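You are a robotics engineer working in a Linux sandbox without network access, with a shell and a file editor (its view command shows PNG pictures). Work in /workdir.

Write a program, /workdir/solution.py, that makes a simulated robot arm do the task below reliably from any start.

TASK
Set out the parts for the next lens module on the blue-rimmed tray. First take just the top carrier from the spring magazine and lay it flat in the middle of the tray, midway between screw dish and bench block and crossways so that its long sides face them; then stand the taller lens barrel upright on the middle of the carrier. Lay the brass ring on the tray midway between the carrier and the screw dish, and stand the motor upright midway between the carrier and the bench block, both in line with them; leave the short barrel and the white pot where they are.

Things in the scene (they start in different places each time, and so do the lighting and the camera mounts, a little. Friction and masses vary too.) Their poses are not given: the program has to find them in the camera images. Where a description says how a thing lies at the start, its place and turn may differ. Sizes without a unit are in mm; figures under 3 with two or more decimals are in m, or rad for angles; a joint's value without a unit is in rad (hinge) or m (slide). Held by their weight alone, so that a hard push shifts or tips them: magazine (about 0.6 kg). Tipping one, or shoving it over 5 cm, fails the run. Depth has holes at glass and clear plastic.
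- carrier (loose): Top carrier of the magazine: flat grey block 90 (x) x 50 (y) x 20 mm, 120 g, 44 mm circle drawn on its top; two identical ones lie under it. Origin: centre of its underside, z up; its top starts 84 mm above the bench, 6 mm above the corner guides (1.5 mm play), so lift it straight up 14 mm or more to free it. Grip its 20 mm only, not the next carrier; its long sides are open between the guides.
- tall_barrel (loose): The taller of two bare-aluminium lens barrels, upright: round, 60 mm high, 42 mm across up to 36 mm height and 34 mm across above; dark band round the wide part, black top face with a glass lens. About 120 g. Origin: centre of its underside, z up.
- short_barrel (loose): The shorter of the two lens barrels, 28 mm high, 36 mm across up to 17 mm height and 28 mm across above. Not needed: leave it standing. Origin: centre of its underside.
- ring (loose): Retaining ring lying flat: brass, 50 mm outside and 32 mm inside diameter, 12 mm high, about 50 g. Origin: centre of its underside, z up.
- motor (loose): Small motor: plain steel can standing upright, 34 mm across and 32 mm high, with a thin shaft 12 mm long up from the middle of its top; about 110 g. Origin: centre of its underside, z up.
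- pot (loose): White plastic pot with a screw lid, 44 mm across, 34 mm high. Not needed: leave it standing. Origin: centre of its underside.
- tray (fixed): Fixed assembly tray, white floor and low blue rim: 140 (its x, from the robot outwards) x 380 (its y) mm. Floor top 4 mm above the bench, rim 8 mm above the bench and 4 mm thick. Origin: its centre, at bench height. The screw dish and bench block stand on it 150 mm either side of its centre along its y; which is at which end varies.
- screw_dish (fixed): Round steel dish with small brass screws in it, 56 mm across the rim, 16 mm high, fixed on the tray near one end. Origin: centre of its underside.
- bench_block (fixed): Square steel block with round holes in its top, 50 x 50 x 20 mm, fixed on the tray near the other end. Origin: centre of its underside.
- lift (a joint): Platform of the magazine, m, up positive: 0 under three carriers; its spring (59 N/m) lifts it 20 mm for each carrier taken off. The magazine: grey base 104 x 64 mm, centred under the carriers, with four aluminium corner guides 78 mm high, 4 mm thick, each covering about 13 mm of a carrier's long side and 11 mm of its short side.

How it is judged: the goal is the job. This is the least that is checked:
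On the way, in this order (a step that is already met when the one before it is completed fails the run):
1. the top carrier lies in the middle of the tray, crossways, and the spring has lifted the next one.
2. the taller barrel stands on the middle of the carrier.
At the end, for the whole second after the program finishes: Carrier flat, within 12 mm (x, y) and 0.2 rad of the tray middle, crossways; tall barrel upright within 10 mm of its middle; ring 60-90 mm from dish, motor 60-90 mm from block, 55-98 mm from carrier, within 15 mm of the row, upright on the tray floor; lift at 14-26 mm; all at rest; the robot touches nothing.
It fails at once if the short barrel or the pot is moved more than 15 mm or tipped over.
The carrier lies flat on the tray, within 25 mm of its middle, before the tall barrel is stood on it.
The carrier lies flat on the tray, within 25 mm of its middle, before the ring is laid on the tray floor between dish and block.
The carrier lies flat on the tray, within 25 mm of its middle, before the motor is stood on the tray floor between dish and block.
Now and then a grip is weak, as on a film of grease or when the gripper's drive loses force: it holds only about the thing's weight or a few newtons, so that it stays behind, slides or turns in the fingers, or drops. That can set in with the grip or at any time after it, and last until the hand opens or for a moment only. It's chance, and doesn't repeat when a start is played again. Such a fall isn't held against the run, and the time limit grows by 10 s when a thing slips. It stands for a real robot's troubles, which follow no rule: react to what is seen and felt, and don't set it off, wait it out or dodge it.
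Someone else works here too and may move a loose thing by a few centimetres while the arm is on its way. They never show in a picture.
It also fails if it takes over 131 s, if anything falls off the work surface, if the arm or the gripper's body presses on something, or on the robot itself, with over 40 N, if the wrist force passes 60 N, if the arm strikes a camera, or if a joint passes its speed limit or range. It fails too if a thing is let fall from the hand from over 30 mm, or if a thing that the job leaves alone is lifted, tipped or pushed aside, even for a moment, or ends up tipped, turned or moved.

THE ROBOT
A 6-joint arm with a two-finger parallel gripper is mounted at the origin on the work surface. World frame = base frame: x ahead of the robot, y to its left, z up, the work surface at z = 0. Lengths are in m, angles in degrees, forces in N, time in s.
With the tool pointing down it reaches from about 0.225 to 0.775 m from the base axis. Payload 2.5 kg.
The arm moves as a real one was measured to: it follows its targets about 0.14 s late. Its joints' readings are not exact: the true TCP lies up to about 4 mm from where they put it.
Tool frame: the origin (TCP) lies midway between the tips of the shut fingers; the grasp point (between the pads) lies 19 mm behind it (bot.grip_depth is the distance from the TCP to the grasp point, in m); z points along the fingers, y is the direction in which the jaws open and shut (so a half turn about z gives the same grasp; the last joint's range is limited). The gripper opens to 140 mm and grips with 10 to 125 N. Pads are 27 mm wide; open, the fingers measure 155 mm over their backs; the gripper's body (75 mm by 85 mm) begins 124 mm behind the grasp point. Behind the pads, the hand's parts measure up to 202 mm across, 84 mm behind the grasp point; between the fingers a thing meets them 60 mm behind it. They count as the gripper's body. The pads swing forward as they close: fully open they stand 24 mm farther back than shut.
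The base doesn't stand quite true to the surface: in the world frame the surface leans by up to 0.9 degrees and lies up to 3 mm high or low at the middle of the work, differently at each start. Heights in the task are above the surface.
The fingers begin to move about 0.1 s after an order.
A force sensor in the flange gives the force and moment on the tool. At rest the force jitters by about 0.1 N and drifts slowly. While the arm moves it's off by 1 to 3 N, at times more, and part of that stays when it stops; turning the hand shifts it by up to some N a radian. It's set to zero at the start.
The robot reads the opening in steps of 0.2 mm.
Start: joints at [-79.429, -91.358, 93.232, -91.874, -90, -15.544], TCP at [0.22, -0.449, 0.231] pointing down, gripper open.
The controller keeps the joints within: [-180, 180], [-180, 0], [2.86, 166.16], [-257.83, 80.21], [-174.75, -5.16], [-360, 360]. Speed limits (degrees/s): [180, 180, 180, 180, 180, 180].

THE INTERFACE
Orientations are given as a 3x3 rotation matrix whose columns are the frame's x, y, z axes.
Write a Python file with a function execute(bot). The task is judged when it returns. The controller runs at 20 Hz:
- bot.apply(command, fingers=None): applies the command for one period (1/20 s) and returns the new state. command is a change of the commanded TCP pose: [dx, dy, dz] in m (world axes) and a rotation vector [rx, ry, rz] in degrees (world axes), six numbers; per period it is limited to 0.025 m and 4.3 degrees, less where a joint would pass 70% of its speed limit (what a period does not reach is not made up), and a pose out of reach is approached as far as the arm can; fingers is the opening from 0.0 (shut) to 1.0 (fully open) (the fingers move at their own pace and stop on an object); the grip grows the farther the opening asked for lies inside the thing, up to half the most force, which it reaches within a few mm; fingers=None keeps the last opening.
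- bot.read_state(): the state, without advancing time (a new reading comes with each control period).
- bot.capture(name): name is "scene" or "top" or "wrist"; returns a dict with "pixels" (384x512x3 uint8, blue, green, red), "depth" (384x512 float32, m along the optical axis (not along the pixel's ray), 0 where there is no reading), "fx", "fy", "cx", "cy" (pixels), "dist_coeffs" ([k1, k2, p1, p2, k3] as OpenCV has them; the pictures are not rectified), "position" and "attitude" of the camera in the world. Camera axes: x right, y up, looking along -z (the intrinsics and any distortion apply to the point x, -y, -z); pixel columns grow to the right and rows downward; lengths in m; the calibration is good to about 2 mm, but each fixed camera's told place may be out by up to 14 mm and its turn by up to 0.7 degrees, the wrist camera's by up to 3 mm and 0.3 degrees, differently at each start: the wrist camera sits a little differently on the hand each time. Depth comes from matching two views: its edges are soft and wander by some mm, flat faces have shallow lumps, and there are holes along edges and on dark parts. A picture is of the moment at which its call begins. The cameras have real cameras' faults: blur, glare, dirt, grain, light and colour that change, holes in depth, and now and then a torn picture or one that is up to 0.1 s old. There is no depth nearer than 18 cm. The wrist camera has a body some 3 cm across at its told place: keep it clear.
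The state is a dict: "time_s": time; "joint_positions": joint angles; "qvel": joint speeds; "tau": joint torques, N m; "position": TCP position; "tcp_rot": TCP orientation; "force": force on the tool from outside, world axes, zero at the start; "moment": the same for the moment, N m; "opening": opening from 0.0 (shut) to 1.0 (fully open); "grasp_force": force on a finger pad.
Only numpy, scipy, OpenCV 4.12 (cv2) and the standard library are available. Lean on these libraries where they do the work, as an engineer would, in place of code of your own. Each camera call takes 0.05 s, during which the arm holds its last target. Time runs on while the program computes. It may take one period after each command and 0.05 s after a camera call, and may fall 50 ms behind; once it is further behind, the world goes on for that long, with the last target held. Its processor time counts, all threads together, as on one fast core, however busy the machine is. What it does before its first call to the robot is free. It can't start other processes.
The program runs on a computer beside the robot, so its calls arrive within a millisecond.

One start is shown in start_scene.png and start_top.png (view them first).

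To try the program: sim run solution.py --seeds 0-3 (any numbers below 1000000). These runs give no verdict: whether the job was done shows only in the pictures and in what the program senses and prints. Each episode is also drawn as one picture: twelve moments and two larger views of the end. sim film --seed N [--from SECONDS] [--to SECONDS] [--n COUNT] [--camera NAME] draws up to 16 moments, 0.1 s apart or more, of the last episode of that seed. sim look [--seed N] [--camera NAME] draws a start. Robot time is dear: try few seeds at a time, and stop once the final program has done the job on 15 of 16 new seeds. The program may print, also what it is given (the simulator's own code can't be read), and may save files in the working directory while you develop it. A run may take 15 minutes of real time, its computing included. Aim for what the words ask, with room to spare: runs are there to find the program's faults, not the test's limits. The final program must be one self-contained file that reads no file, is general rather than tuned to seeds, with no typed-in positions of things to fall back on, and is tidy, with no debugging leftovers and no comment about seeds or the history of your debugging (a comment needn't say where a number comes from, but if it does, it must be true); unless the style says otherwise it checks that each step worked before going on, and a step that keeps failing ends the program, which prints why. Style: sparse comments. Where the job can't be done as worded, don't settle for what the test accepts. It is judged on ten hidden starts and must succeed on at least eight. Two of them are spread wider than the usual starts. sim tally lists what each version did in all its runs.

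View /workdir/start_scene.png

View /workdir/start_top.png

```bash
cd /workdir; ls -la; sim --help; nproc; python3 -c "import numpy,scipy,cv2;print(numpy.__version__,scipy.__version__,cv2.__version__)"
```

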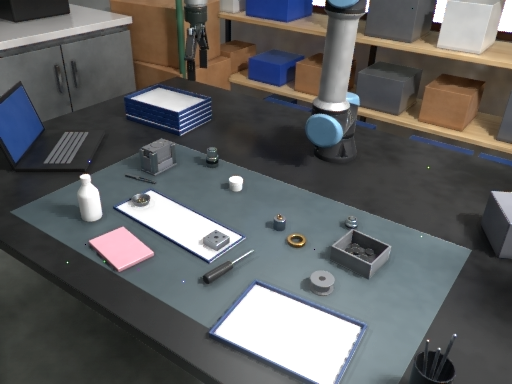

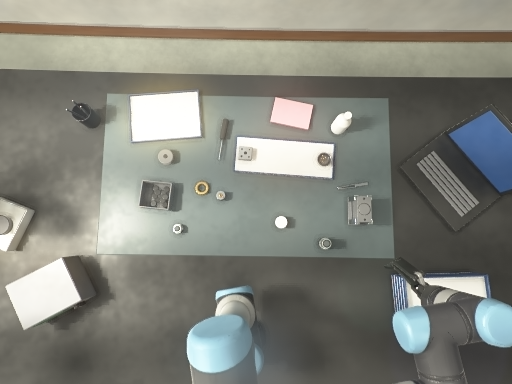

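```text
total 432
drwxr-xr-x  3 agent agent   4096 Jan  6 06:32 .
drwxr-xr-x 23 root  root    4096 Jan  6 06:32 ..
drwxr-xr-x  2 agent agent   4096 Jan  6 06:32 pics
-rw-r--r--  1 agent agent 232727 Jan  1  1970 start_scene.png
-rw-r--r--  1 agent agent 194326 Jan  1  1970 start_top.png
usage: sim [-h] {run,look,film,tally} ...

positional arguments:
  {run,look,film,tally}

options:
  -h, --help            show this help message and exit
4
2.3.5 1.16.1 4.12.0
```

```bash
cd /workdir; sim run --help; sim look --help; sim film --help; sim tally; ls pics
```

```text
usage: sim run [-h] [--seeds SEEDS] [--film] program

positional arguments:
  program

options:
  -h, --help     show this help message and exit
  --seeds SEEDS
  --film
usage: sim look [-h] [--seed SEED] [--camera CAMERA]

options:
  -h, --help       show this help message and exit
  --seed SEED
  --camera CAMERA
usage: sim film [-h] [--seed SEED] [--from START] [--to STOP] [--n N]
                [--camera CAMERA]

options:
  -h, --help       show this help message and exit
  --seed SEED
  --from START
  --to STOP
  --n N
  --camera CAMERA
no runs yet
```

```bash
cd /workdir; for s in 1 2 3 4 5 6; do sim look --seed $s --camera top; done; sim look --seed 1 --camera wrist; ls pics
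```

```text
picture: /workdir/pics/look_1.png
picture: /workdir/pics/look_2.png
picture: /workdir/pics/look_3.png
picture: /workdir/pics/look_4.png
picture: /workdir/pics/look_5.png
picture: /workdir/pics/look_6.png
picture: /workdir/pics/look_7.png
look_1.png
look_2.png
look_3.png
look_4.png
look_5.png
look_6.png
look_7.png
```

```bash
cd /workdir; python3 -c "
import cv2,numpy as np
im=[cv2.imread(f'pics/look_{i}.png') for i in range(1,7)]
print(im[0].shape)
cv2.imwrite('m.png',np.vstack([np.hstack(im[:3]),np.hstack(im[3:])]))"
```

View /workdir/m.png

View /workdir/pics/look_7.png

```text
(384, 512, 3)
```

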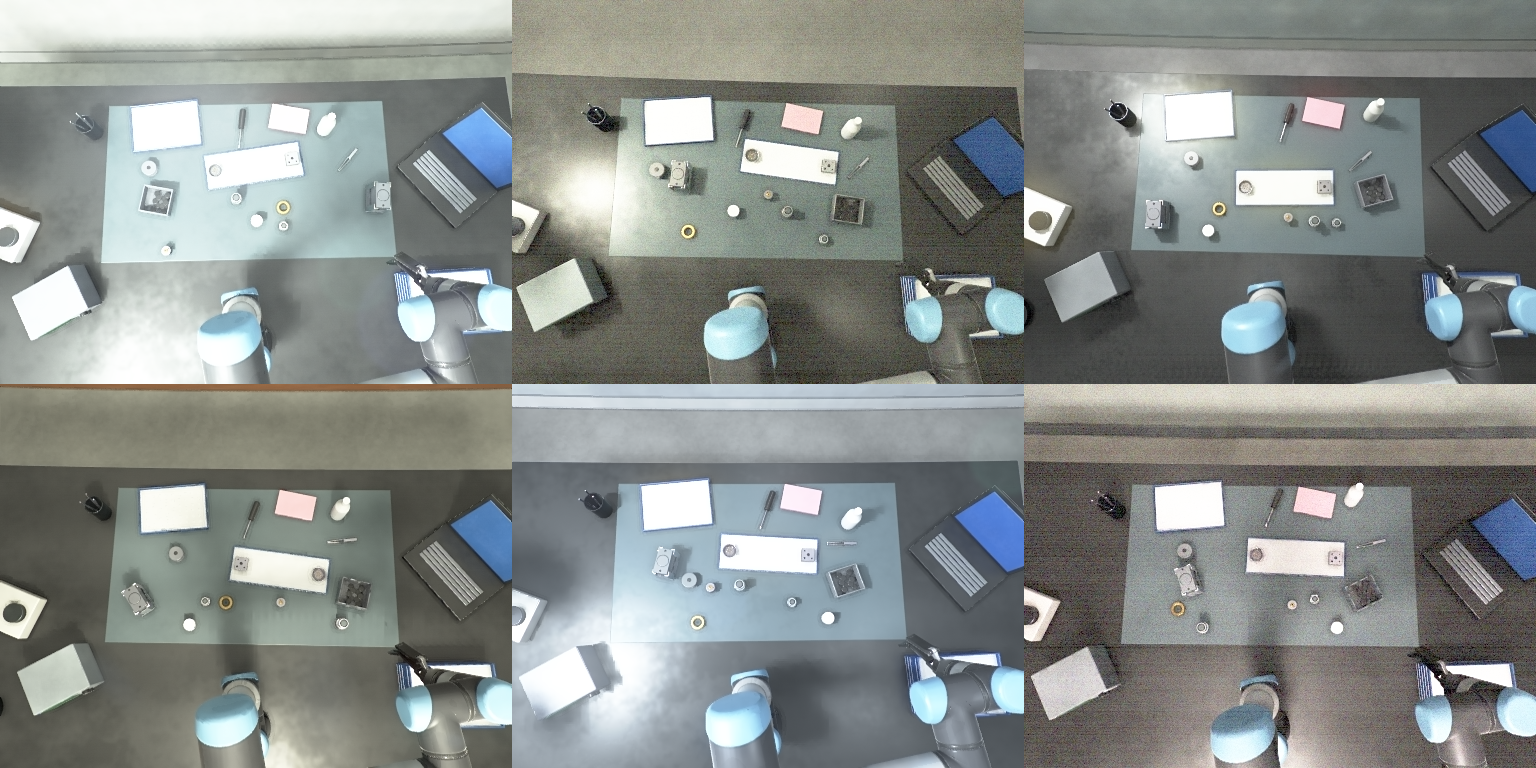

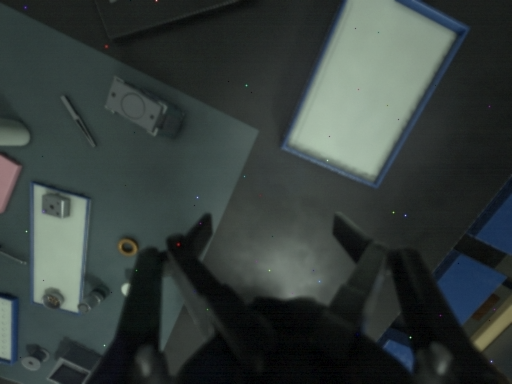

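```bash
cd /workdir; mkdir -p d; cat > probe.py <<'E'
import numpy as np, pickle, time
def execute(bot):
    np.set_printoptions(precision=4,suppress=True)
    s=bot.read_state(); print(s, bot.grip_depth)
    out={}
    for n in ("top","scene","wrist"):
        c=bot.capture(n); out[n]=c
        print(n,{k:v for k,v in c.items() if k not in("pixels","depth")})
    R=np.array(s["tcp_rot"]); c=out["wrist"]
    print(R.T@(np.array(c["position"])-s["position"]), R.T@np.array(c["attitude"]))
    pickle.dump(out,open("d/p0.pkl","wb"))
E
sim run probe.py --seeds 1
```

```text
seed 1: ran (1.45 s)
  peaks (forces smoothed over 0.04 s; joint_speed as a share of its limit): {'wrist_N': 0.03, 'joint_speed': 0.0}
  printed:
    {'time_s': 0.0, 'joint_positions': array([-79.4291, -91.3581,  93.2317, -91.8738, -90.0002, -15.5441]), 'qvel': array([-0.0205,  0.0209, -0.0905,  0.025 ,  0.0786,  0.0543]), 'tau': array([  0.2833, -22.5686, -23.6857,  -2.6479,   0.043 ,   0.0183]), 'position': array([ 0.2201, -0.449 ,  0.2312]), 'tcp_rot': array([[ 0.4402, -0.8979, -0.    ],
           [-0.8979, -0.4402, -0.    ],
           [ 0.    ,  0.    , -1.    ]]), 'force': array([0., 0., 0.]), 'moment': array([0.0067, 0.0045, 0.0025]), 'grasp_force': 0.0, 'opening': 1.0004499999999998} 0.0188
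    top {'fx': 320.08000000000004, 'fy': 320.08000000000004, 'cx': 248.14000000000001, 'cy': 198.45999999999998, 'dist_coeffs': array([0.028, 0.   , 0.   , 0.   , 0.   ]), 'position': array([0.3279, 0.0098, 1.2166]), 'attitude': array([[-0.0201,  0.9891, -0.1457],
           [-0.9998, -0.0209, -0.0039],
           [-0.0069,  0.1456,  0.9893]])}
    scene {'fx': 485.03999999999996, 'fy': 485.03999999999996, 'cx': 253.1, 'cy': 195.9, 'dist_coeffs': array([0.0227, 0.    , 0.    , 0.    , 0.    ]), 'position': array([1.4673, 0.6588, 0.7504]), 'attitude': array([[-0.5638, -0.4195,  0.7115],
           [ 0.8258, -0.3019,  0.4764],
           [ 0.015 ,  0.8561,  0.5166]])}
    wrist {'fx': 185.9648105436573, 'fy': 185.89522240527182, 'cx': 263.0281713344316, 'cy': 195.2451070840198, 'dist_coeffs': array([0., 0., 0., 0., 0.]), 'position': array([ 0.2679, -0.5193,  0.4544]), 'attitude': array([[-0.8979,  0.4265,  0.1092],
           [-0.4403, -0.8691, -0.2253],
           [-0.0011, -0.2504,  0.9681]])}
    [ 0.0842 -0.0119 -0.2232] [[ 0.0001  0.9681  0.2504]
     [ 1.     -0.0004  0.0011]
     [ 0.0012  0.2504 -0.9681]]
1 run
```

```bash
cd /workdir; cat > probe.py <<'E'
import numpy as np, pickle, time, glob
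from scipy.spatial.transform import Rotation as Rot
def down(y):
    y=np.radians(y);c,s=np.cos(y),np.sin(y)
    return np.array([[c,s,0],[s,-c,0],[0,0,-1.]])
def execute(bot):
    np.set_printoptions(precision=4,suppress=True)
    s=bot.read_state()
    P=np.array(s["position"]);R=np.array(s["tcp_rot"])
    out={"w":[]}
    for n in ("top","scene"): out[n]=[bot.capture(n) for _ in range(2)]
    def move(p,yaw,f=None):
        nonlocal P,R
        d=np.array(p)-P; rv=Rot.from_matrix(down(yaw)@R.T).as_rotvec(degrees=True)
        n=int(max(np.linalg.norm(d)/0.02,np.linalg.norm(rv)/3.8,4)*1.57)+1
        u=np.diff((1-np.cos(np.linspace(0,np.pi,n+1)))/2)
        for k in u: s=bot.apply(np.r_[d*k,rv*k],f)
        P=np.array(p);R=down(yaw)
        for i in range(8):
            s=bot.apply(np.zeros(6))
        print(s["time_s"],s["position"]-P,s["force"],s["joint_positions"])
    for p,y in [((.38,-.27,.2),0),((.38,0,.2),0),((.38,.27,.2),0),((.38,.2,.12),0),((.38,0,.12),0),((.38,-.2,.12),0)]:
        move(p,y,1.0)
        out["w"].append((bot.read_state(),[bot.capture("wrist") for _ in range(2)]))
    key=int(out["top"][0]["position"][0]*1e4)
    print(key)
    pickle.dump(out,open(f"d/s{key}.pkl","wb"))
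E
sim run probe.py --seeds 1-4; ls d
```

```text
seed 1: ran (10.1 s)
  peaks (forces smoothed over 0.04 s; joint_speed as a share of its limit): {'wrist_N': 2.2, 'joint_speed': 0.32}
  printed:
    1.95 [-0. -0. -0.] [ 1.0921  3.503  -0.0085] [-52.1032 -95.8437 101.9835 -96.1387 -90.0002 -52.0956]
    3.55 [ 0. -0.  0.] [1.7442 4.0106 0.1601] [ -20.6533 -108.6349  111.8306  -93.1959  -89.9995  -20.6574]
    5.15 [-0. -0. -0.] [1.5549 3.3633 0.4461] [ 18.6842 -95.8464 101.9869 -96.1393 -90.0002  18.6814]
    6.1 [-0.      0.      0.0001] [1.02   4.3751 0.6523] [   9.5824  -98.8641  116.5348 -107.6675  -90.0002    9.5858]
    7.4 [ 0.  0. -0.] [1.5613 4.0468 0.07  ] [ -20.6409 -106.6403  122.3803 -105.7396  -90.0002  -20.6361]
    8.7 [-0.      0.0001 -0.    ] [1.1529 4.3684 0.1672] [ -45.9365  -98.8689  116.5513 -107.6799  -90.0002  -45.9331]
    3279
seed 2: ran (10.1 s)
  peaks (forces smoothed over 0.04 s; joint_speed as a share of its limit): {'wrist_N': 2.22, 'joint_speed': 0.32}; upsets: ['tall_barrel was moved 19 mm at 7.0 s']
  printed:
    1.95 [-0. -0.  0.] [-0.6552  0.7206 -0.3396] [-52.1032 -95.8444 101.9835 -96.1387 -89.9995 -52.0956]
    3.55 [ 0. -0.  0.] [0.4461 0.3896 0.328 ] [ -20.654  -108.6349  111.8299  -93.1959  -89.9995  -20.6581]
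    5.15 [-0. -0. -0.] [-0.1333  0.7157 -0.1462] [ 18.6842 -95.8464 101.9869 -96.1393 -89.9995  18.6814]
    6.1 [-0.      0.      0.0001] [-0.0545  1.8706  0.3441] [   9.5824  -98.8641  116.5348 -107.6675  -90.0002    9.5865]
    7.4 [ 0.  0. -0.] [-0.7342  1.7048  0.2653] [ -20.6409 -106.641   122.3803 -105.7396  -90.0002  -20.6361]
    8.7 [-0.      0.0001 -0.    ] [-0.0333  1.0897 -0.0508] [ -45.9365  -98.8689  116.5513 -107.6799  -90.0002  -45.9331]
    3278
seed 3: ran (10.1 s)
  peaks (forces smoothed over 0.04 s; joint_speed as a share of its limit): {'wrist_N': 2.2, 'joint_speed': 0.32}; upsets: ['tall_barrel was moved 25 mm at 1.2 s']
  printed:
    1.95 [-0. -0.  0.] [-1.4747 -0.7453 -0.27  ] [-52.1032 -95.8451 101.9842 -96.1393 -90.0002 -52.0956]
    3.55 [-0. -0.  0.] [-1.4507 -0.5808 -0.1934] [ -20.6533 -108.6349  111.8306  -93.1959  -90.0002  -20.6574]
    5.15 [-0. -0. -0.] [-1.1208 -0.45   -1.1601] [ 18.6848 -95.8471 101.9869 -96.1387 -90.0002  18.6814]
    6.1 [-0.      0.      0.0001] [-1.2514  0.4076 -0.4733] [   9.5824  -98.8641  116.5348 -107.6668  -90.0009    9.5865]
    7.4 [-0.  0. -0.] [-1.1163  0.2514 -0.927 ] [ -20.6409 -106.641   122.381  -105.7396  -90.0009  -20.6354]
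    8.7 [-0.      0.0001 -0.    ] [-1.3831  0.6274 -1.0607] [ -45.9365  -98.8703  116.552  -107.6805  -90.0009  -45.9331]
    3260
seed 4: ran (10.1 s)
  peaks (forces smoothed over 0.04 s; joint_speed as a share of its limit): {'wrist_N': 2.2, 'joint_speed': 0.32}
  printed:
    1.95 [-0. -0. -0.] [ 2.6547 -1.2569  0.133 ] [-52.1032 -95.8437 101.9835 -96.1393 -90.0002 -52.0963]
    3.55 [ 0. -0.  0.] [ 3.5192 -1.1711  0.0146] [ -20.6533 -108.6349  111.8306  -93.1959  -89.9995  -20.6574]
    5.15 [-0. -0. -0.] [ 2.8265 -0.5498 -0.1207] [ 18.6842 -95.8464 101.9876 -96.1393 -89.9995  18.6814]
    6.1 [0.     0.     0.0001] [ 2.9171 -0.2616 -0.0943] [   9.5824  -98.8641  116.5341 -107.6675  -90.0002    9.5858]
    7.4 [ 0.  0. -0.] [ 3.6602 -0.3689  0.2141] [ -20.6409 -106.6403  122.3803 -105.7396  -90.0002  -20.6361]
    8.7 [-0.      0.0001 -0.    ] [ 3.2047 -0.6643 -0.4878] [ -45.9365  -98.8696  116.5513 -107.6799  -90.0002  -45.9331]
    3277
seed 1 drawn, picture: /workdir/pics/film_5_1.png
seed 2 drawn, picture: /workdir/pics/film_5_2.png
seed 3 drawn, picture: /workdir/pics/film_5_3.png
seed 4 drawn, picture: /workdir/pics/film_5_4.png
4 run
p0.pkl
s3260.pkl
s3277.pkl
s3278.pkl
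s3279.pkl
```

```bash
cd /workdir; cat > v.py <<'E'
import numpy as np,cv2,pickle
def cloud(c):
    h,w=c["depth"].shape
    u,v=np.meshgrid(np.arange(w),np.arange(h))
    K=np.array([[c["fx"],0,c["cx"]],[0,c["fy"],c["cy"]],[0,0,1]])
    n=cv2.undistortPoints(np.stack([u,v],-1).reshape(-1,1,2).astype(np.float32),K,np.array(c["dist_coeffs"])).reshape(h,w,2)
    d=c["depth"]
    return np.stack([n[...,0]*d,-n[...,1]*d,-d],-1)@np.array(c["attitude"]).T+c["position"]
def hm(c):
    P=cloud(c); im=cv2.applyColorMap(np.clip((P[...,2]+.015)/.11*255,0,255).astype(np.uint8),cv2.COLORMAP_TURBO); im[c["depth"]==0]=0; return im
if __name__=="__main__":
  for k in (3279,3278):
    D=pickle.load(open(f"d/s{k}.pkl","rb"))
    cs=[D["top"][0],D["w"][1][1][0],D["w"][4][1][0]]
    cs2=[D["scene"][0],D["w"][3][1][0],D["w"][5][1][0]]
    cv2.imwrite(f"m{k}.png",np.vstack([np.hstack([c["pixels"] for c in cs]),np.hstack([hm(c) for c in cs]),np.hstack([c["pixels"] for c in cs2]),np.hstack([hm(c) for c in cs2])]))
    for s,c in D["w"]:
        R=s["tcp_rot"];c=c[0];print(R.T@(c["position"]-s["position"]))
E
python3 v.py
```

View /workdir/m3279.png

View /workdir/m3278.png

```text
[ 0.0842026  -0.01191818 -0.22317625]
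[ 0.08420385 -0.01191344 -0.22317158]
[ 0.08419959 -0.01192008 -0.22316814]
[ 0.08420396 -0.01191559 -0.22317342]
[ 0.08420174 -0.011918   -0.22317237]
[ 0.08420228 -0.01191581 -0.22317435]
[ 0.08420546 -0.01191692 -0.22316669]
[ 0.08420436 -0.01192079 -0.22316175]
[ 0.08420221 -0.01192083 -0.2231656 ]
[ 0.08420593 -0.01191875 -0.22317052]
[ 0.08420903 -0.01194737 -0.22316357]
[ 0.0842044  -0.0119179  -0.22317155]
```

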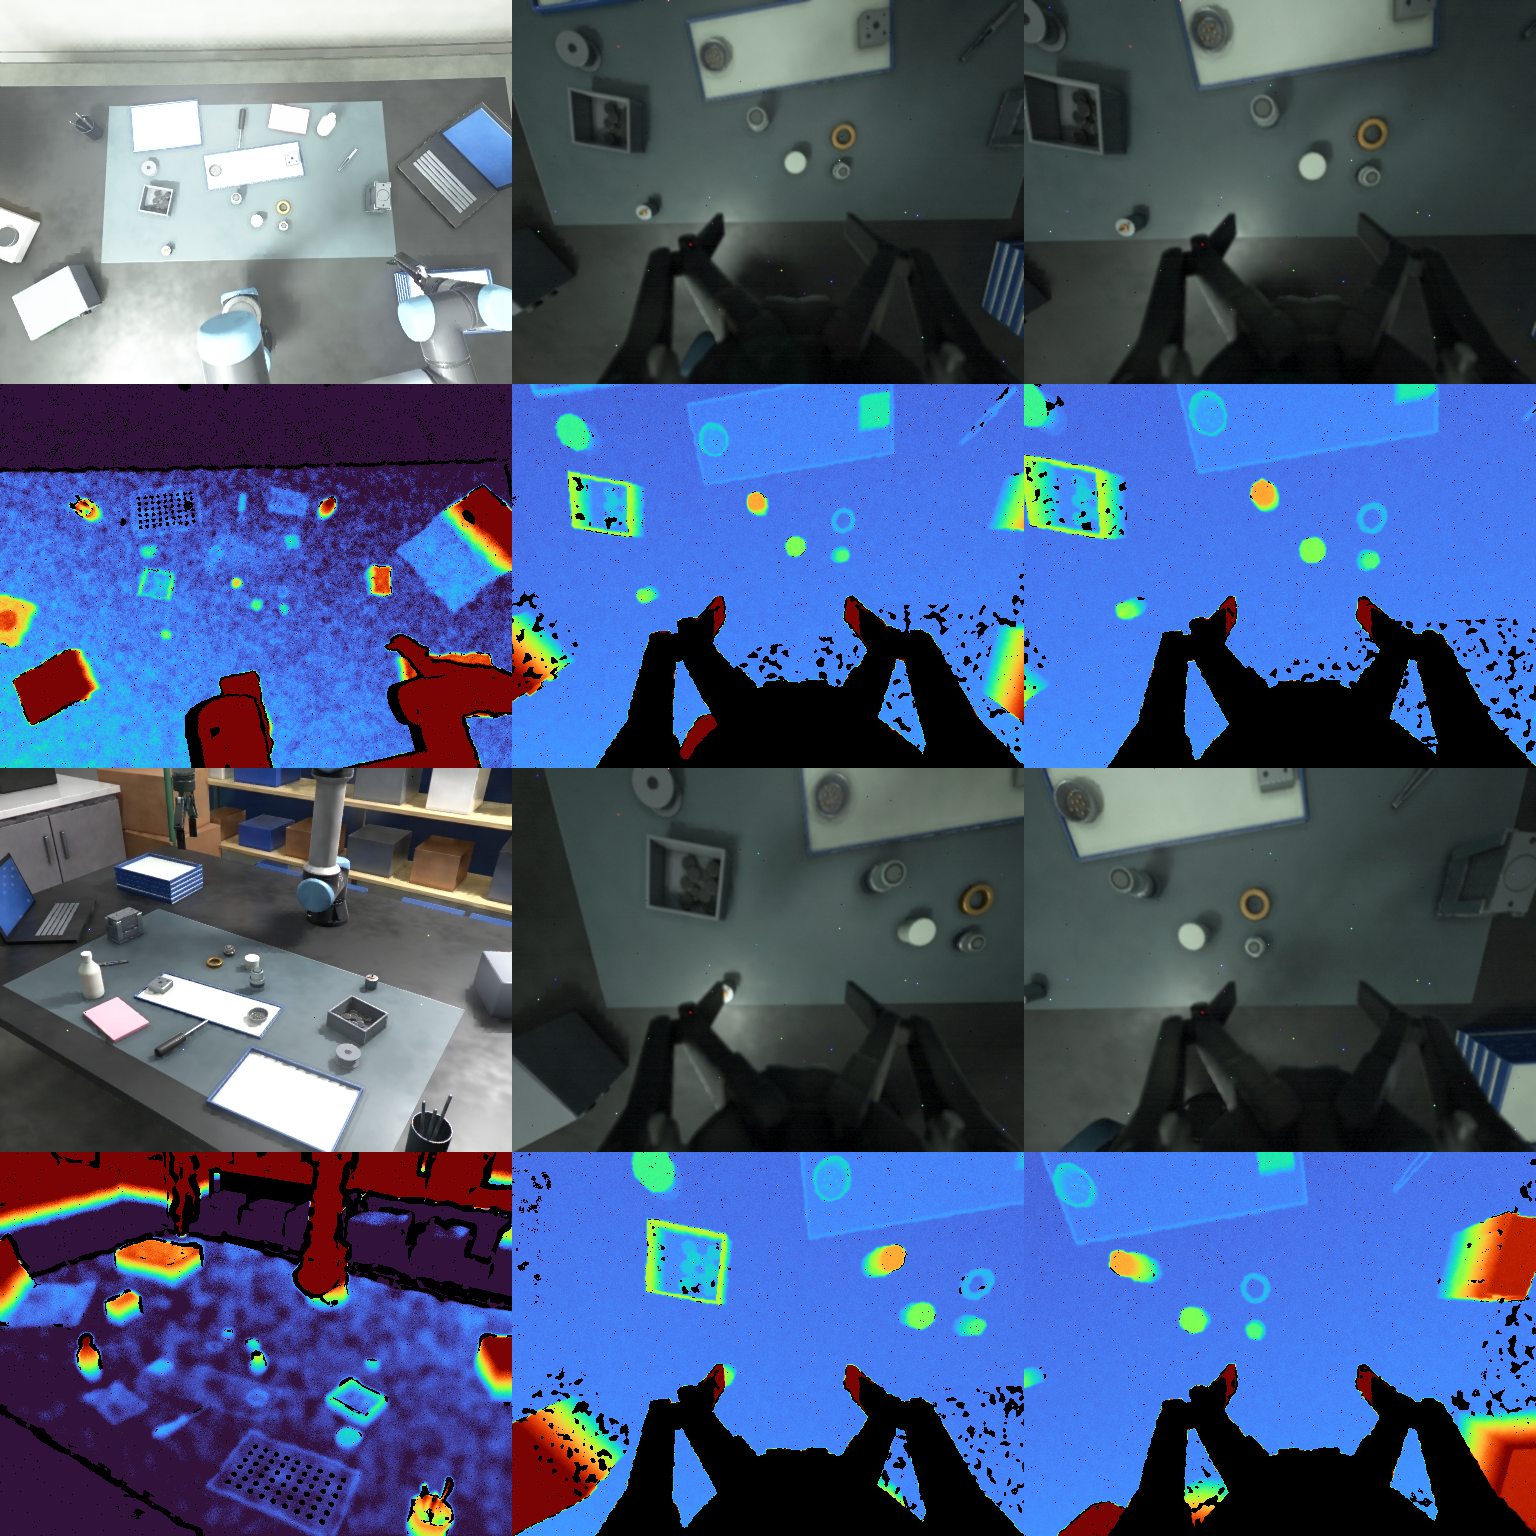

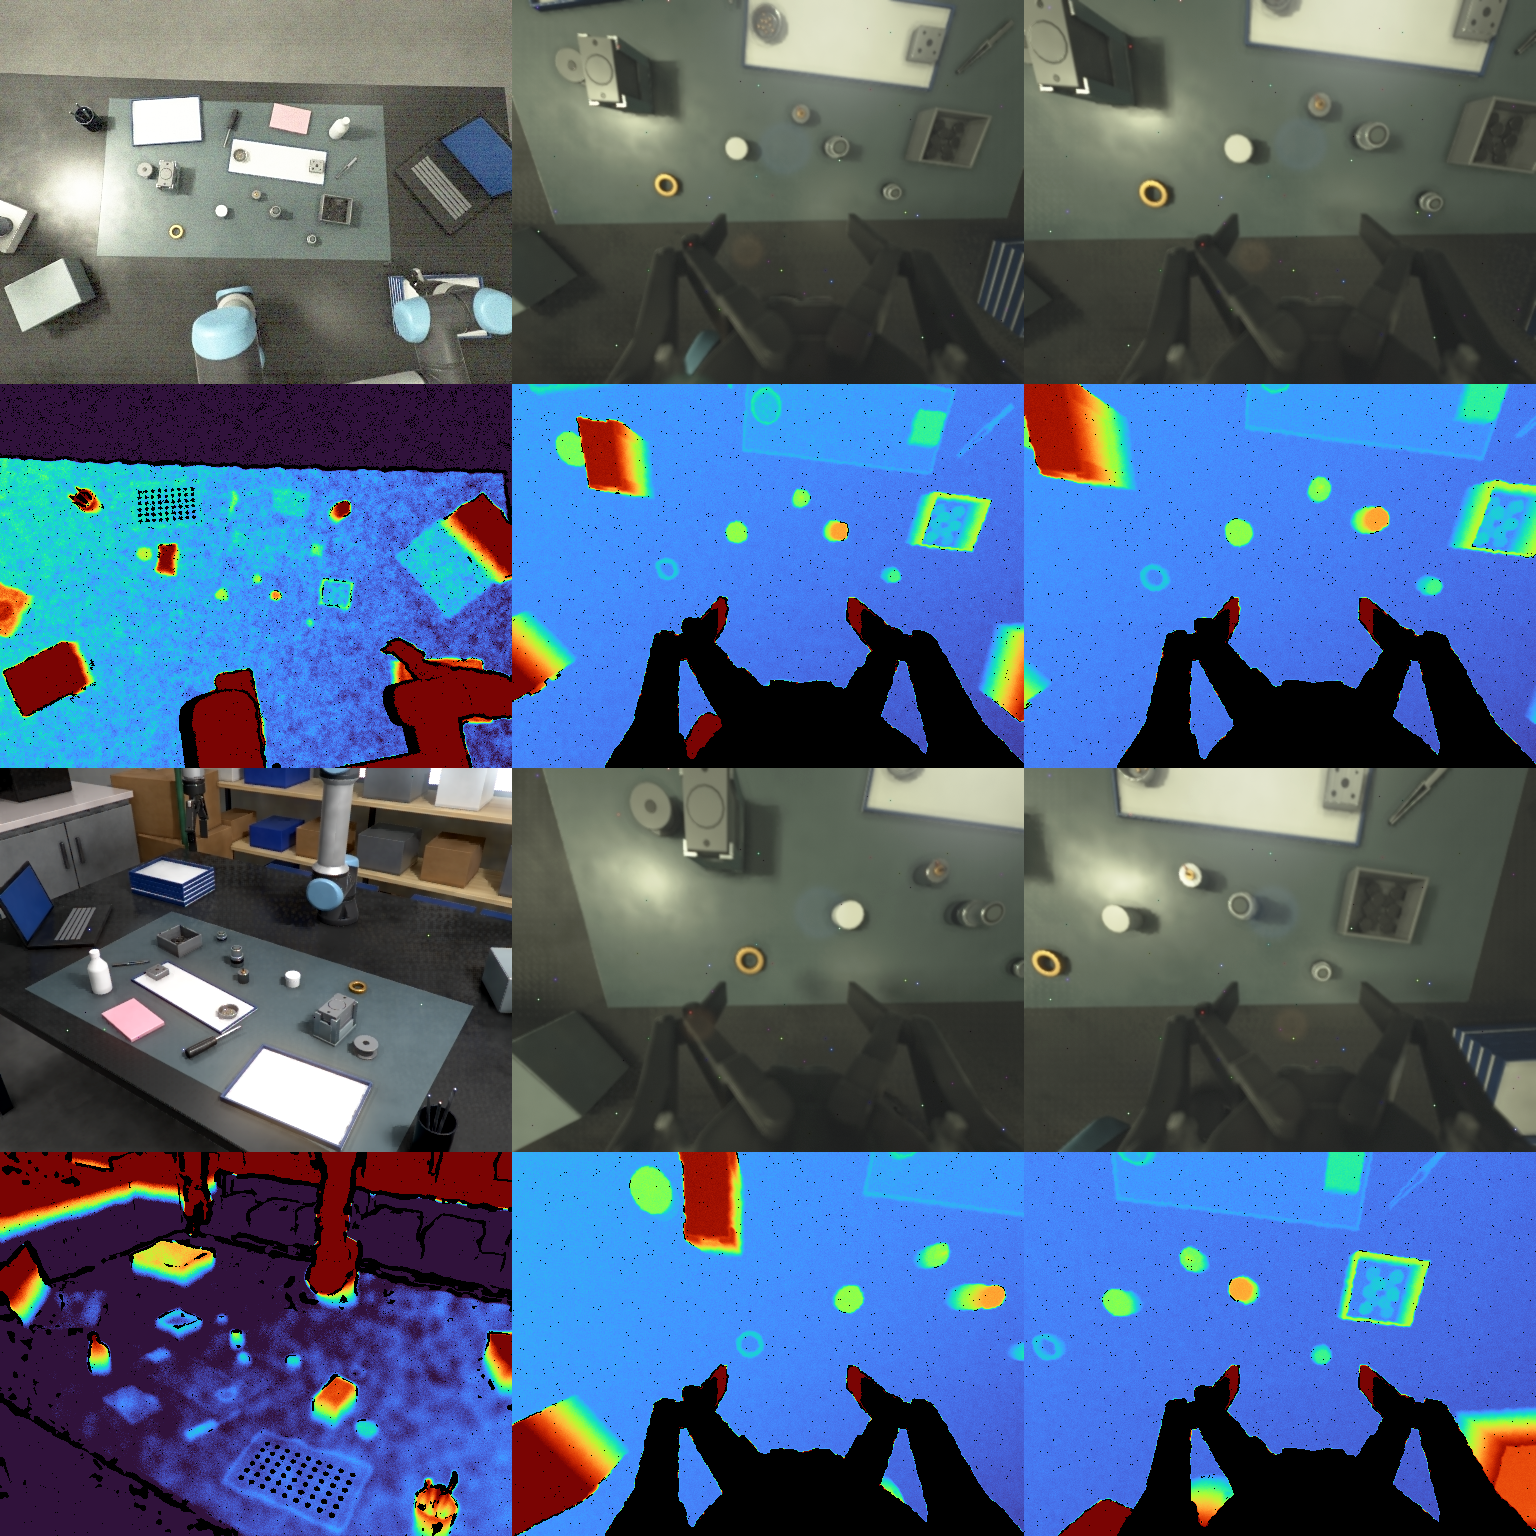

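```bash
cd /workdir; cat > v2.py <<'E'
from v import *
import time
def plane(P,ok):
    q=P[ok][::15]; q=q[np.abs(q[:,2])<.03]; A=np.c_[q[:,:2],np.ones(len(q))]
    k=np.array([0,0,np.median(q[:,2])])
    for t in (.012,.006,.003,.002,.0015):
        m=np.abs(A@k-q[:,2])<t; k=np.linalg.lstsq(A[m],q[m,2],rcond=None)[0]
    return k,np.std((A@k-q[:,2])[m])
rows=[]
for key in (3279,3278,3260,3277):
    D=pickle.load(open(f"d/s{key}.pkl","rb"))
    for s,cs in D["w"]:
        c=cs[0];P=cloud(c);k,sd=plane(P,c["depth"]>0)
        print(key,np.degrees(k[:2]).round(2),((k@[.45,0,1])*1e3).round(1),round(sd*1e3,2), (np.abs(cs[0]["depth"]-cs[1]["depth"])[50:150,200:300]).mean().round(4))
    c=D["w"][4][1][0];P=cloud(c);k,_=plane(P,c["depth"]>0)
    h=P[...,2]-P[...,:2]@k[:2]-k[2]
    im=cv2.applyColorMap(np.clip((h+.003)/.066*255,0,255).astype(np.uint8),cv2.COLORMAP_TURBO); im[c["depth"]==0]=0
    rows.append(np.hstack([cv2.resize(x[:220,130:430],None,fx=2.5,fy=2.5,interpolation=0) for x in (im,c["pixels"])]))
cv2.imwrite("m.png",np.vstack(rows[1:]))
E
python3 v2.py
```

View /workdir/m.png

```text
3279 [-0.55 -0.19] 0.4 0.71 0.0039
3279 [-0.46 -0.07] 1.2 0.71 0.0042
3279 [-0.43  0.14] 0.4 0.71 0.0107
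3279 [-0.41  0.09] 1.0 0.68 0.0051
3279 [-0.44 -0.06] 1.4 0.67 0.0038
3279 [-0.52 -0.17] 0.9 0.67 0.0034
3278 [0.37 0.26] 1.5 0.71 0.005
3278 [0.48 0.39] 3.1 0.72 0.0045
3278 [0.5 0.6] 3.2 0.72 0.0061
3278 [0.51 0.55] 2.8 0.68 0.0031
3278 [0.49 0.39] 2.6 0.68 0.0032
3278 [0.4  0.29] 1.5 0.68 0.0038
3260 [0.98 0.19] -2.3 0.73 0.0066
3260 [1.09 0.32] -2.0 0.72 0.0036
3260 [1.12 0.53] -3.2 0.72 0.004
3260 [1.14 0.47] -2.4 0.68 0.0037
3260 [1.1  0.32] -1.7 0.68 0.0032
3260 [1.02 0.22] -1.8 0.68 0.0031
3277 [-0.37 -0.3 ] 2.1 0.71 0.0042
3277 [-0.26 -0.17] 2.9 0.71 0.004
3277 [-0.24  0.03] 2.1 0.71 0.0048
3277 [-0.22 -0.03] 2.5 0.68 0.003
3277 [-0.25 -0.17] 2.9 0.68 0.0035
3277 [-0.32 -0.28] 2.4 0.67 0.003
```

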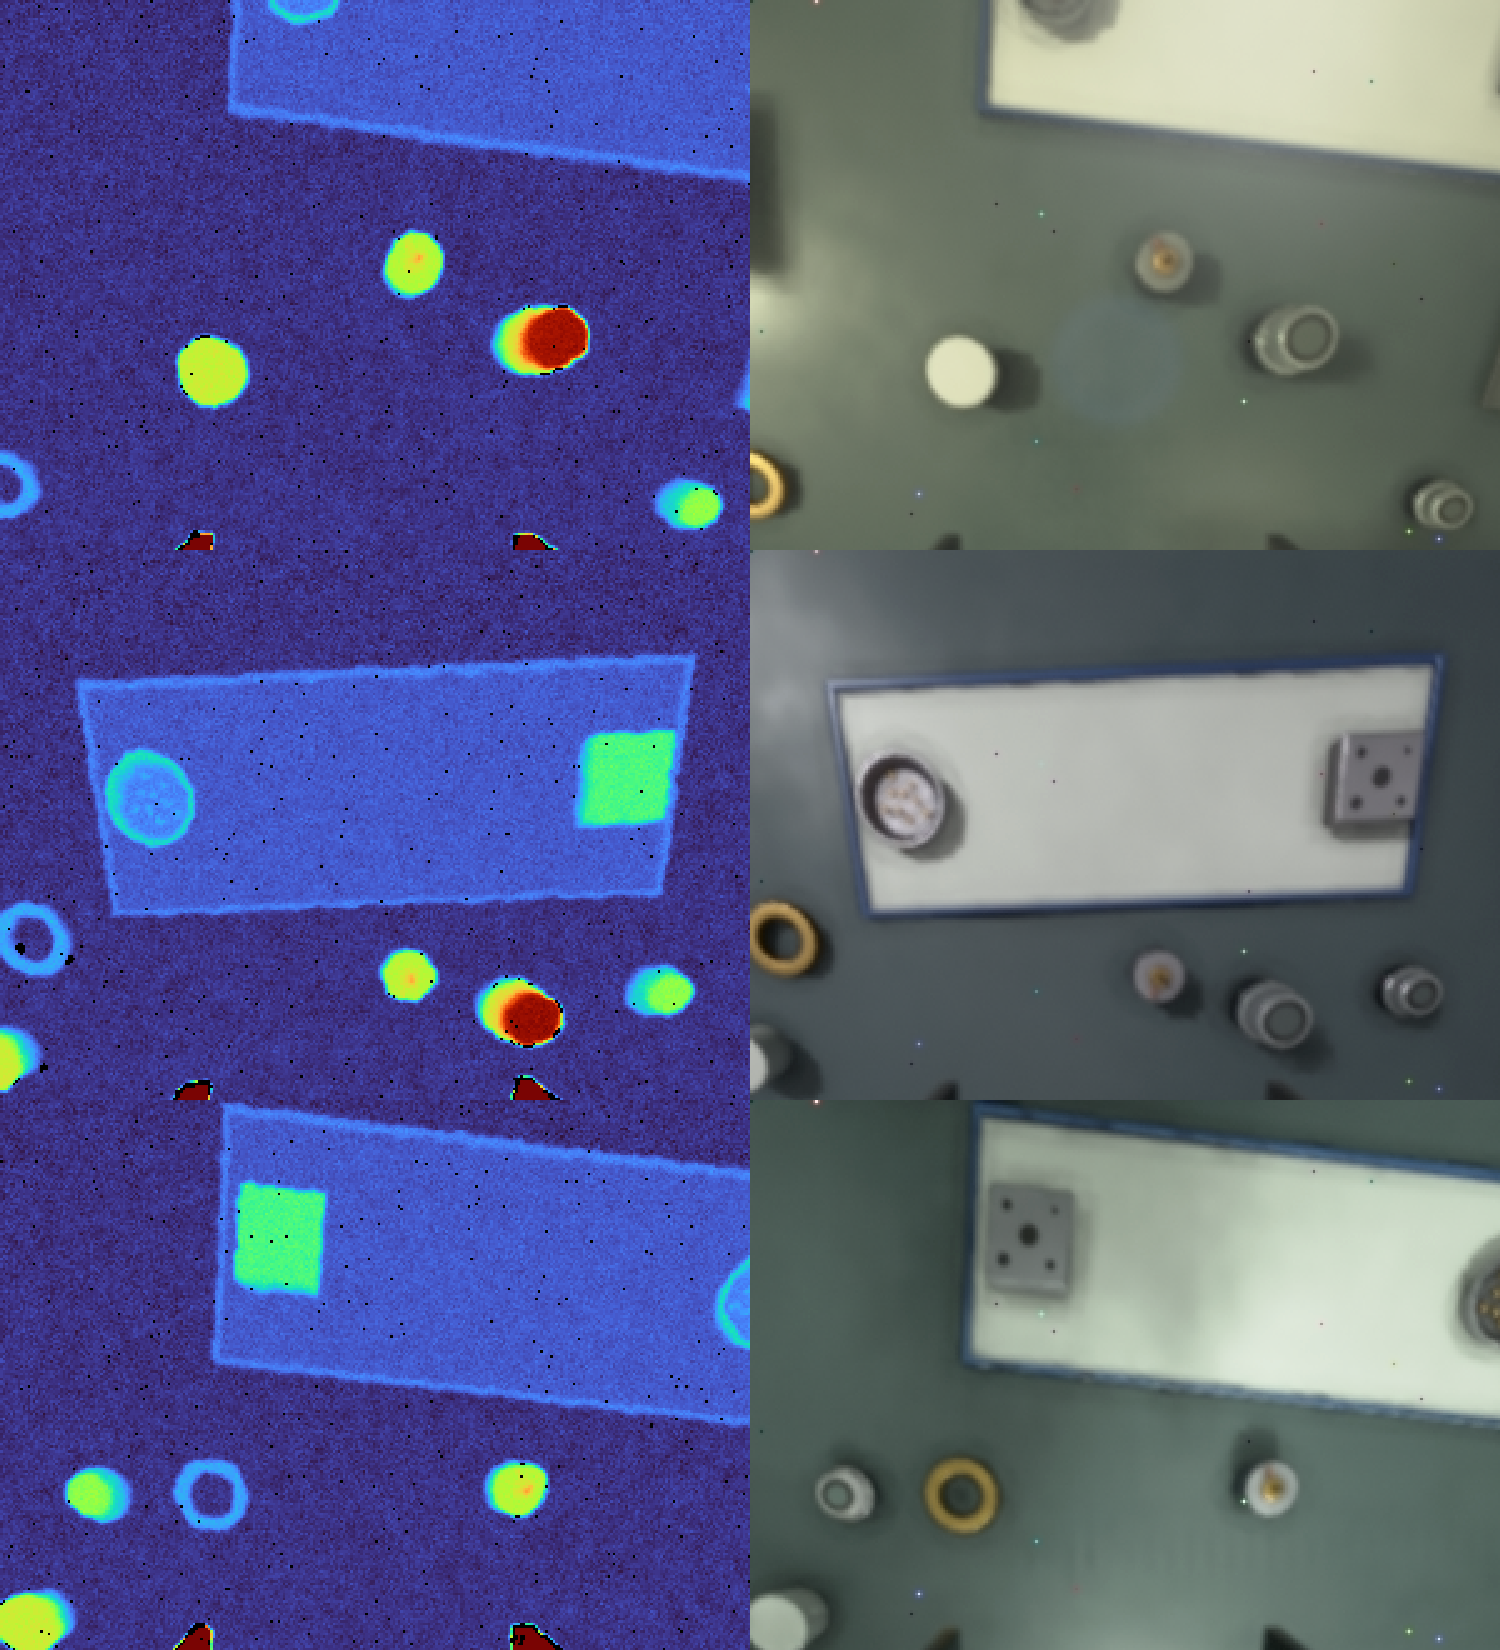

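```bash
cd /workdir; cat > v3.py <<'E'
from v import *
def plane(P,ok):
    q=P[ok][::15]; q=q[np.abs(q[:,2])<.03]; A=np.c_[q[:,:2],np.ones(len(q))]
    k=np.array([0,0,np.median(q[:,2])])
    for t in (.012,.006,.003,.002,.0015):
        m=np.abs(A@k-q[:,2])<t; k=np.linalg.lstsq(A[m],q[m,2],rcond=None)[0]
    return k
def faces(c,h,k,level,tol):
    pos=np.array(c["position"]);px=.001;n=700;o=pos[:2]-n*px/2
    K=np.array([[c["fx"],0,c["cx"]],[0,c["fy"],c["cy"]],[0,0,1]])
    G=np.array([[px,0,o[0]],[0,px,o[1]],[k[0]*px,k[1]*px,k@[*o,1]+level]]);G[:,2]-=pos
    H=K@np.diag([1,-1,-1])@np.array(c["attitude"]).T@G
    s=cv2.warpPerspective(h,H,(n,n),flags=cv2.INTER_LINEAR|cv2.WARP_INVERSE_MAP,borderValue=-1)
    m=cv2.morphologyEx((np.abs(s-level)<tol).astype(np.uint8),cv2.MORPH_OPEN,np.ones((3,3),np.uint8))
    for ct in cv2.findContours(m,cv2.RETR_LIST,1)[0]:
        if cv2.contourArea(ct,True)>0: continue
        hull=cv2.convexHull(ct);M=cv2.moments(hull);(_,_),(a,b),an=cv2.minAreaRect(hull)
        if M["m00"]<400 or max(a,b)>110 or max(a,b)/min(a,b)>2.2: continue
        f=np.zeros_like(m);cv2.fillConvexPoly(f,hull,1);v=s[f>0];on=np.abs(v-level)<tol
        cx,cy=M["m10"]/M["m00"],M["m01"]/M["m00"]
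        print(f"   L{level*1e3:.0f} xy {o[0]*1e3+cx:.1f} {o[1]*1e3+cy:.1f} dims {max(a,b):.1f} {min(a,b):.1f} d {2*np.sqrt(M['m00']/np.pi):.1f} rect {M['m00']/a/b:.2f} fill {on.mean():.2f} h {np.median(v[on])*1e3:.1f} mid {s[int(cy),int(cx)]*1e3:.1f} max {v.max()*1e3:.1f}")
for key in (3279,3278):
    D=pickle.load(open(f"d/s{key}.pkl","rb"))
    for i in (0,1,2,4):
        c=D["w"][i][1][0];c["depth"]=cv2.medianBlur(c["depth"],3);P=cloud(c);k=plane(P,c["depth"]>0)
        h=(P[...,2]-P[...,:2]@k[:2]-k[2]).astype(np.float32);h[c["depth"]==0]=np.nan
        print(key,i)
        for L,t in ((.012,.003),(.018,.005),(.024,.004),(.032,.004),(.06,.004),(.084,.0035)): faces(c,h,k,L,t)
E
python3 v3.py
```

```text
3279 0
   L12 xy 480.4 -133.2 dims 48.0 45.0 d 47.0 rect 0.80 fill 0.53 h 11.1 mid 0.1 max 12.4
   L18 xy 411.4 -139.3 dims 32.0 17.8 d 24.4 rect 0.82 fill 0.53 h 17.2 mid 27.1 max 28.9
   L18 xy 664.4 -175.4 dims 69.2 40.0 d 46.4 rect 0.61 fill 0.27 h 19.6 mid 24.9 max 24.9
   L18 xy 637.9 -593.3 dims 34.4 30.6 d 31.6 rect 0.74 fill 0.93 h 15.6 mid 15.5 max nan
   L24 xy 410.7 -131.2 dims 29.7 26.9 d 28.4 rect 0.79 fill 0.61 h 25.9 mid 28.9 max 29.4
   L24 xy 669.9 -169.2 dims 51.1 50.4 d 55.4 rect 0.94 fill 0.95 h 23.7 mid 24.1 max 24.9
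   L32 xy 429.1 -30.3 dims 42.9 40.2 d 42.0 rect 0.80 fill 0.96 h 33.8 mid 33.2 max 35.0
   L60 xy 512.4 44.6 dims 36.0 28.0 d 32.3 rect 0.81 fill 0.97 h 60.3 mid 60.8 max 61.5
   L84 xy 515.0 -482.3 dims 90.6 53.5 d 77.1 rect 0.96 fill 0.94 h 84.5 mid 84.3 max nan
3279 1
   L12 xy 518.6 341.5 dims 66.8 43.7 d 54.8 rect 0.81 fill 0.67 h 12.3 mid 14.9 max nan
   L12 xy 630.8 128.9 dims 49.8 48.1 d 49.8 rect 0.81 fill 0.44 h 11.5 mid 7.7 max 16.8
   L12 xy 486.0 -130.4 dims 45.6 45.2 d 46.4 rect 0.82 fill 0.47 h 10.7 mid -0.3 max 12.0
   L18 xy 520.0 345.6 dims 35.1 22.7 d 28.3 rect 0.79 fill 0.90 h 14.6 mid 15.7 max 16.2
   L18 xy 633.6 130.4 dims 55.9 47.2 d 51.7 rect 0.79 fill 0.34 h 15.5 mid 9.5 max 18.4
   L18 xy 416.6 -124.0 dims 33.5 22.1 d 27.6 rect 0.80 fill 0.50 h 17.5 mid 28.5 max 29.4
   L18 xy 670.2 -165.6 dims 56.7 51.9 d 52.2 rect 0.73 fill 0.30 h 19.8 mid 23.7 max 25.2
   L24 xy 416.2 -127.1 dims 28.7 20.4 d 24.3 rect 0.79 fill 0.49 h 24.8 mid 29.0 max 29.4
   L24 xy 674.7 -166.9 dims 50.5 50.2 d 55.5 rect 0.95 fill 0.96 h 23.7 mid 24.3 max 25.2
   L32 xy 327.0 302.2 dims 34.0 29.0 d 31.9 rect 0.81 fill 0.87 h 32.2 mid 35.0 max 39.8
   L32 xy 434.3 -29.2 dims 38.0 38.0 d 39.3 rect 0.84 fill 0.98 h 33.8 mid 33.8 max 35.0
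   L60 xy 517.1 47.2 dims 29.0 29.0 d 29.8 rect 0.83 fill 0.97 h 60.5 mid 61.4 max 62.1
3279 2
   L12 xy 514.6 337.1 dims 80.8 62.4 d 75.0 rect 0.88 fill 0.58 h 12.5 mid 3.8 max nan
   L12 xy 635.0 129.4 dims 49.7 49.0 d 50.0 rect 0.81 fill 0.55 h 10.9 mid 8.2 max 17.8
   L18 xy 524.9 350.1 dims 33.9 23.2 d 28.1 rect 0.79 fill 0.86 h 14.6 mid 16.3 max 16.8
   L18 xy 504.9 324.0 dims 35.8 21.8 d 29.6 rect 0.88 fill 0.84 h 14.4 mid 15.0 max nan
   L18 xy 638.8 127.2 dims 55.7 44.4 d 50.7 rect 0.81 fill 0.36 h 15.7 mid 8.4 max 18.4
   L24 xy 630.1 381.7 dims 38.4 20.3 d 25.1 rect 0.63 fill 0.66 h 27.6 mid 27.5 max 28.9
   L32 xy 645.3 386.5 dims 48.9 37.1 d 42.5 rect 0.78 fill 0.75 h 28.4 mid 29.6 max 29.6
   L32 xy 331.1 303.6 dims 31.0 28.0 d 29.9 rect 0.81 fill 0.91 h 32.3 mid 35.7 max 38.4
   L32 xy 439.6 -26.6 dims 44.0 42.0 d 43.4 rect 0.80 fill 0.98 h 33.8 mid 34.1 max 34.9
   L60 xy 521.9 49.5 dims 32.0 29.0 d 31.6 rect 0.85 fill 0.97 h 60.7 mid 61.1 max 61.8
3279 4
   L12 xy 515.3 346.2 dims 71.0 33.0 d 49.1 rect 0.81 fill 0.63 h 12.3 mid 14.5 max nan
   L12 xy 635.3 130.5 dims 46.8 38.7 d 43.5 rect 0.82 fill 0.48 h 10.7 mid 10.8 max 16.0
   L12 xy 486.1 -130.8 dims 47.0 47.0 d 47.3 rect 0.80 fill 0.52 h 11.2 mid -0.2 max 12.6
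   L18 xy 519.4 344.5 dims 35.2 22.8 d 29.3 rect 0.84 fill 0.89 h 14.9 mid 15.8 max 16.6
   L18 xy 330.0 293.2 dims 32.2 16.5 d 22.7 rect 0.77 fill 0.64 h 17.6 mid 22.5 max 30.5
   L18 xy 631.8 129.4 dims 55.0 54.0 d 54.9 rect 0.80 fill 0.36 h 16.1 mid 9.8 max 18.9
   L18 xy 416.1 -124.9 dims 34.0 24.1 d 30.1 rect 0.86 fill 0.46 h 17.4 mid 28.6 max 29.4
   L24 xy 415.8 -127.8 dims 28.0 24.0 d 26.9 rect 0.85 fill 0.46 h 25.8 mid 28.9 max 29.4
   L32 xy 326.6 301.5 dims 36.0 29.0 d 33.2 rect 0.83 fill 0.89 h 32.3 mid 34.3 max 40.6
   L32 xy 434.1 -29.0 dims 40.4 39.5 d 41.0 rect 0.83 fill 0.98 h 33.8 mid 33.8 max 34.8
   L60 xy 516.2 46.6 dims 31.0 30.0 d 30.9 rect 0.80 fill 0.97 h 60.8 mid 61.7 max nan
3278 0
   L12 xy 678.7 29.2 dims 53.4 41.6 d 46.7 rect 0.77 fill 0.52 h 11.0 mid 8.3 max 16.5
   L12 xy 474.1 -348.3 dims 78.8 64.6 d 77.6 rect 0.93 fill 0.60 h 12.2 mid 3.6 max 17.0
   L18 xy 681.1 33.2 dims 52.8 37.5 d 45.8 rect 0.83 fill 0.43 h 16.0 mid 8.6 max 18.9
   L18 xy 369.3 -252.0 dims 34.0 21.7 d 27.9 rect 0.83 fill 0.38 h 17.7 mid 28.1 max 29.5
   L18 xy 643.6 -267.8 dims 54.9 50.6 d 55.5 rect 0.87 fill 0.28 h 21.0 mid 23.8 max 24.8
   L18 xy 483.2 -334.2 dims 36.2 22.0 d 29.2 rect 0.84 fill 0.81 h 14.2 mid 14.7 max 16.2
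   L18 xy 466.4 -361.3 dims 33.0 21.4 d 28.3 rect 0.89 fill 0.80 h 14.4 mid 15.2 max 16.4
   L18 xy 628.0 -596.6 dims 68.0 33.0 d 39.5 rect 0.55 fill 0.96 h 15.6 mid 16.1 max 16.8
   L24 xy 365.3 -251.6 dims 29.0 26.0 d 27.8 rect 0.80 fill 0.61 h 25.6 mid 29.1 max 29.4
   L24 xy 643.0 -269.8 dims 50.2 47.9 d 53.8 rect 0.94 fill 0.95 h 23.5 mid 24.2 max 24.9
   L32 xy 458.2 79.5 dims 40.0 26.0 d 33.1 rect 0.83 fill 0.98 h 33.5 mid 34.0 max 34.5
   L32 xy 522.7 -42.0 dims 31.0 31.0 d 31.3 rect 0.80 fill 0.89 h 32.0 mid 35.2 max 40.3
   L60 xy 461.3 -113.3 dims 32.0 28.0 d 30.3 rect 0.81 fill 0.97 h 59.9 mid 60.3 max 61.1
3278 1
   L12 xy 383.0 254.5 dims 45.9 44.8 d 46.3 rect 0.82 fill 0.49 h 10.5 mid 0.2 max 12.0
   L12 xy 681.3 28.5 dims 49.0 45.0 d 48.2 rect 0.83 fill 0.48 h 10.8 mid 9.2 max 16.4
   L18 xy 683.9 29.4 dims 53.8 46.4 d 50.9 rect 0.81 fill 0.32 h 15.6 mid 10.5 max 18.8
   L18 xy 371.7 -241.1 dims 33.2 22.7 d 27.3 rect 0.78 fill 0.59 h 16.5 mid 25.1 max 28.4
   L18 xy 648.7 -267.6 dims 58.2 55.9 d 62.7 rect 0.95 fill 0.35 h 20.7 mid 23.6 max 24.6
   L18 xy 488.5 -328.3 dims 32.6 19.0 d 23.6 rect 0.71 fill 0.89 h 14.5 mid 15.7 max 15.7
   L24 xy 369.4 -247.8 dims 28.0 28.0 d 28.4 rect 0.81 fill 0.64 h 25.8 mid 28.4 max 29.1
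   L24 xy 646.9 -264.6 dims 52.0 50.3 d 56.3 rect 0.95 fill 0.95 h 23.5 mid 23.6 max 24.7
   L32 xy 462.5 91.0 dims 39.0 39.0 d 39.9 rect 0.82 fill 0.98 h 33.5 mid 34.3 max 34.8
   L32 xy 526.7 -37.6 dims 31.0 28.0 d 29.4 rect 0.78 fill 0.93 h 31.9 mid 37.0 max 38.3
   L60 xy 464.9 -108.1 dims 31.0 29.0 d 31.0 rect 0.84 fill 0.97 h 59.7 mid 59.6 max 60.8
   L84 xy 582.2 288.5 dims 89.6 52.7 d 76.7 rect 0.98 fill 0.93 h 83.6 mid 83.1 max nan
3278 2
   L12 xy 387.0 260.1 dims 45.0 44.3 d 45.4 rect 0.81 fill 0.47 h 10.6 mid 0.4 max 12.5
   L12 xy 686.9 31.2 dims 49.2 43.3 d 47.1 rect 0.82 fill 0.53 h 11.1 mid 8.6 max 16.2
   L18 xy 688.7 28.5 dims 52.5 39.0 d 47.6 rect 0.87 fill 0.37 h 15.7 mid 8.2 max 18.7
   L24 xy 614.2 388.9 dims 55.9 53.7 d 55.1 rect 0.79 fill 0.65 h 27.5 mid 28.4 max 29.2
   L32 xy 616.9 391.2 dims 32.4 20.8 d 25.8 rect 0.78 fill 0.72 h 28.3 mid 28.1 max 29.1
   L32 xy 465.4 95.5 dims 42.0 39.0 d 41.0 rect 0.80 fill 0.97 h 33.4 mid 34.0 max 34.5
   L32 xy 530.3 -31.1 dims 32.9 31.0 d 32.5 rect 0.81 fill 0.89 h 31.8 mid 34.7 max 40.4
   L84 xy 586.5 293.7 dims 89.4 49.9 d 74.1 rect 0.97 fill 0.93 h 83.6 mid 84.3 max nan
3278 4
   L12 xy 382.4 254.1 dims 48.3 45.6 d 47.4 rect 0.80 fill 0.53 h 10.9 mid 0.4 max 12.3
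   L18 xy 369.8 -239.3 dims 33.0 23.2 d 27.3 rect 0.77 fill 0.66 h 16.9 mid 23.2 max 28.8
   L18 xy 638.0 -261.4 dims 66.0 37.1 d 46.8 rect 0.70 fill 0.45 h 19.9 mid 23.3 max 24.3
   L18 xy 486.6 -326.1 dims 38.2 22.1 d 28.1 rect 0.73 fill 0.83 h 14.3 mid 13.9 max 25.7
   L24 xy 368.8 -246.4 dims 28.9 25.4 d 28.2 rect 0.85 fill 0.54 h 25.7 mid 29.3 max 29.4
   L24 xy 641.4 -264.4 dims 51.5 41.9 d 50.1 rect 0.91 fill 0.95 h 23.4 mid 23.7 max 24.6
   L32 xy 462.7 90.8 dims 42.0 40.0 d 41.1 rect 0.79 fill 0.98 h 33.7 mid 33.6 max 34.7
   L32 xy 526.3 -36.6 dims 31.0 30.0 d 30.9 rect 0.81 fill 0.93 h 31.9 mid 36.0 max 40.0
   L60 xy 481.2 -115.8 dims 31.2 30.2 d 31.4 rect 0.82 fill 0.97 h 59.9 mid 60.4 max 60.9
   L84 xy 578.5 287.2 dims 86.0 52.1 d 73.4 rect 0.94 fill 0.97 h 83.5 mid 83.5 max nan
```

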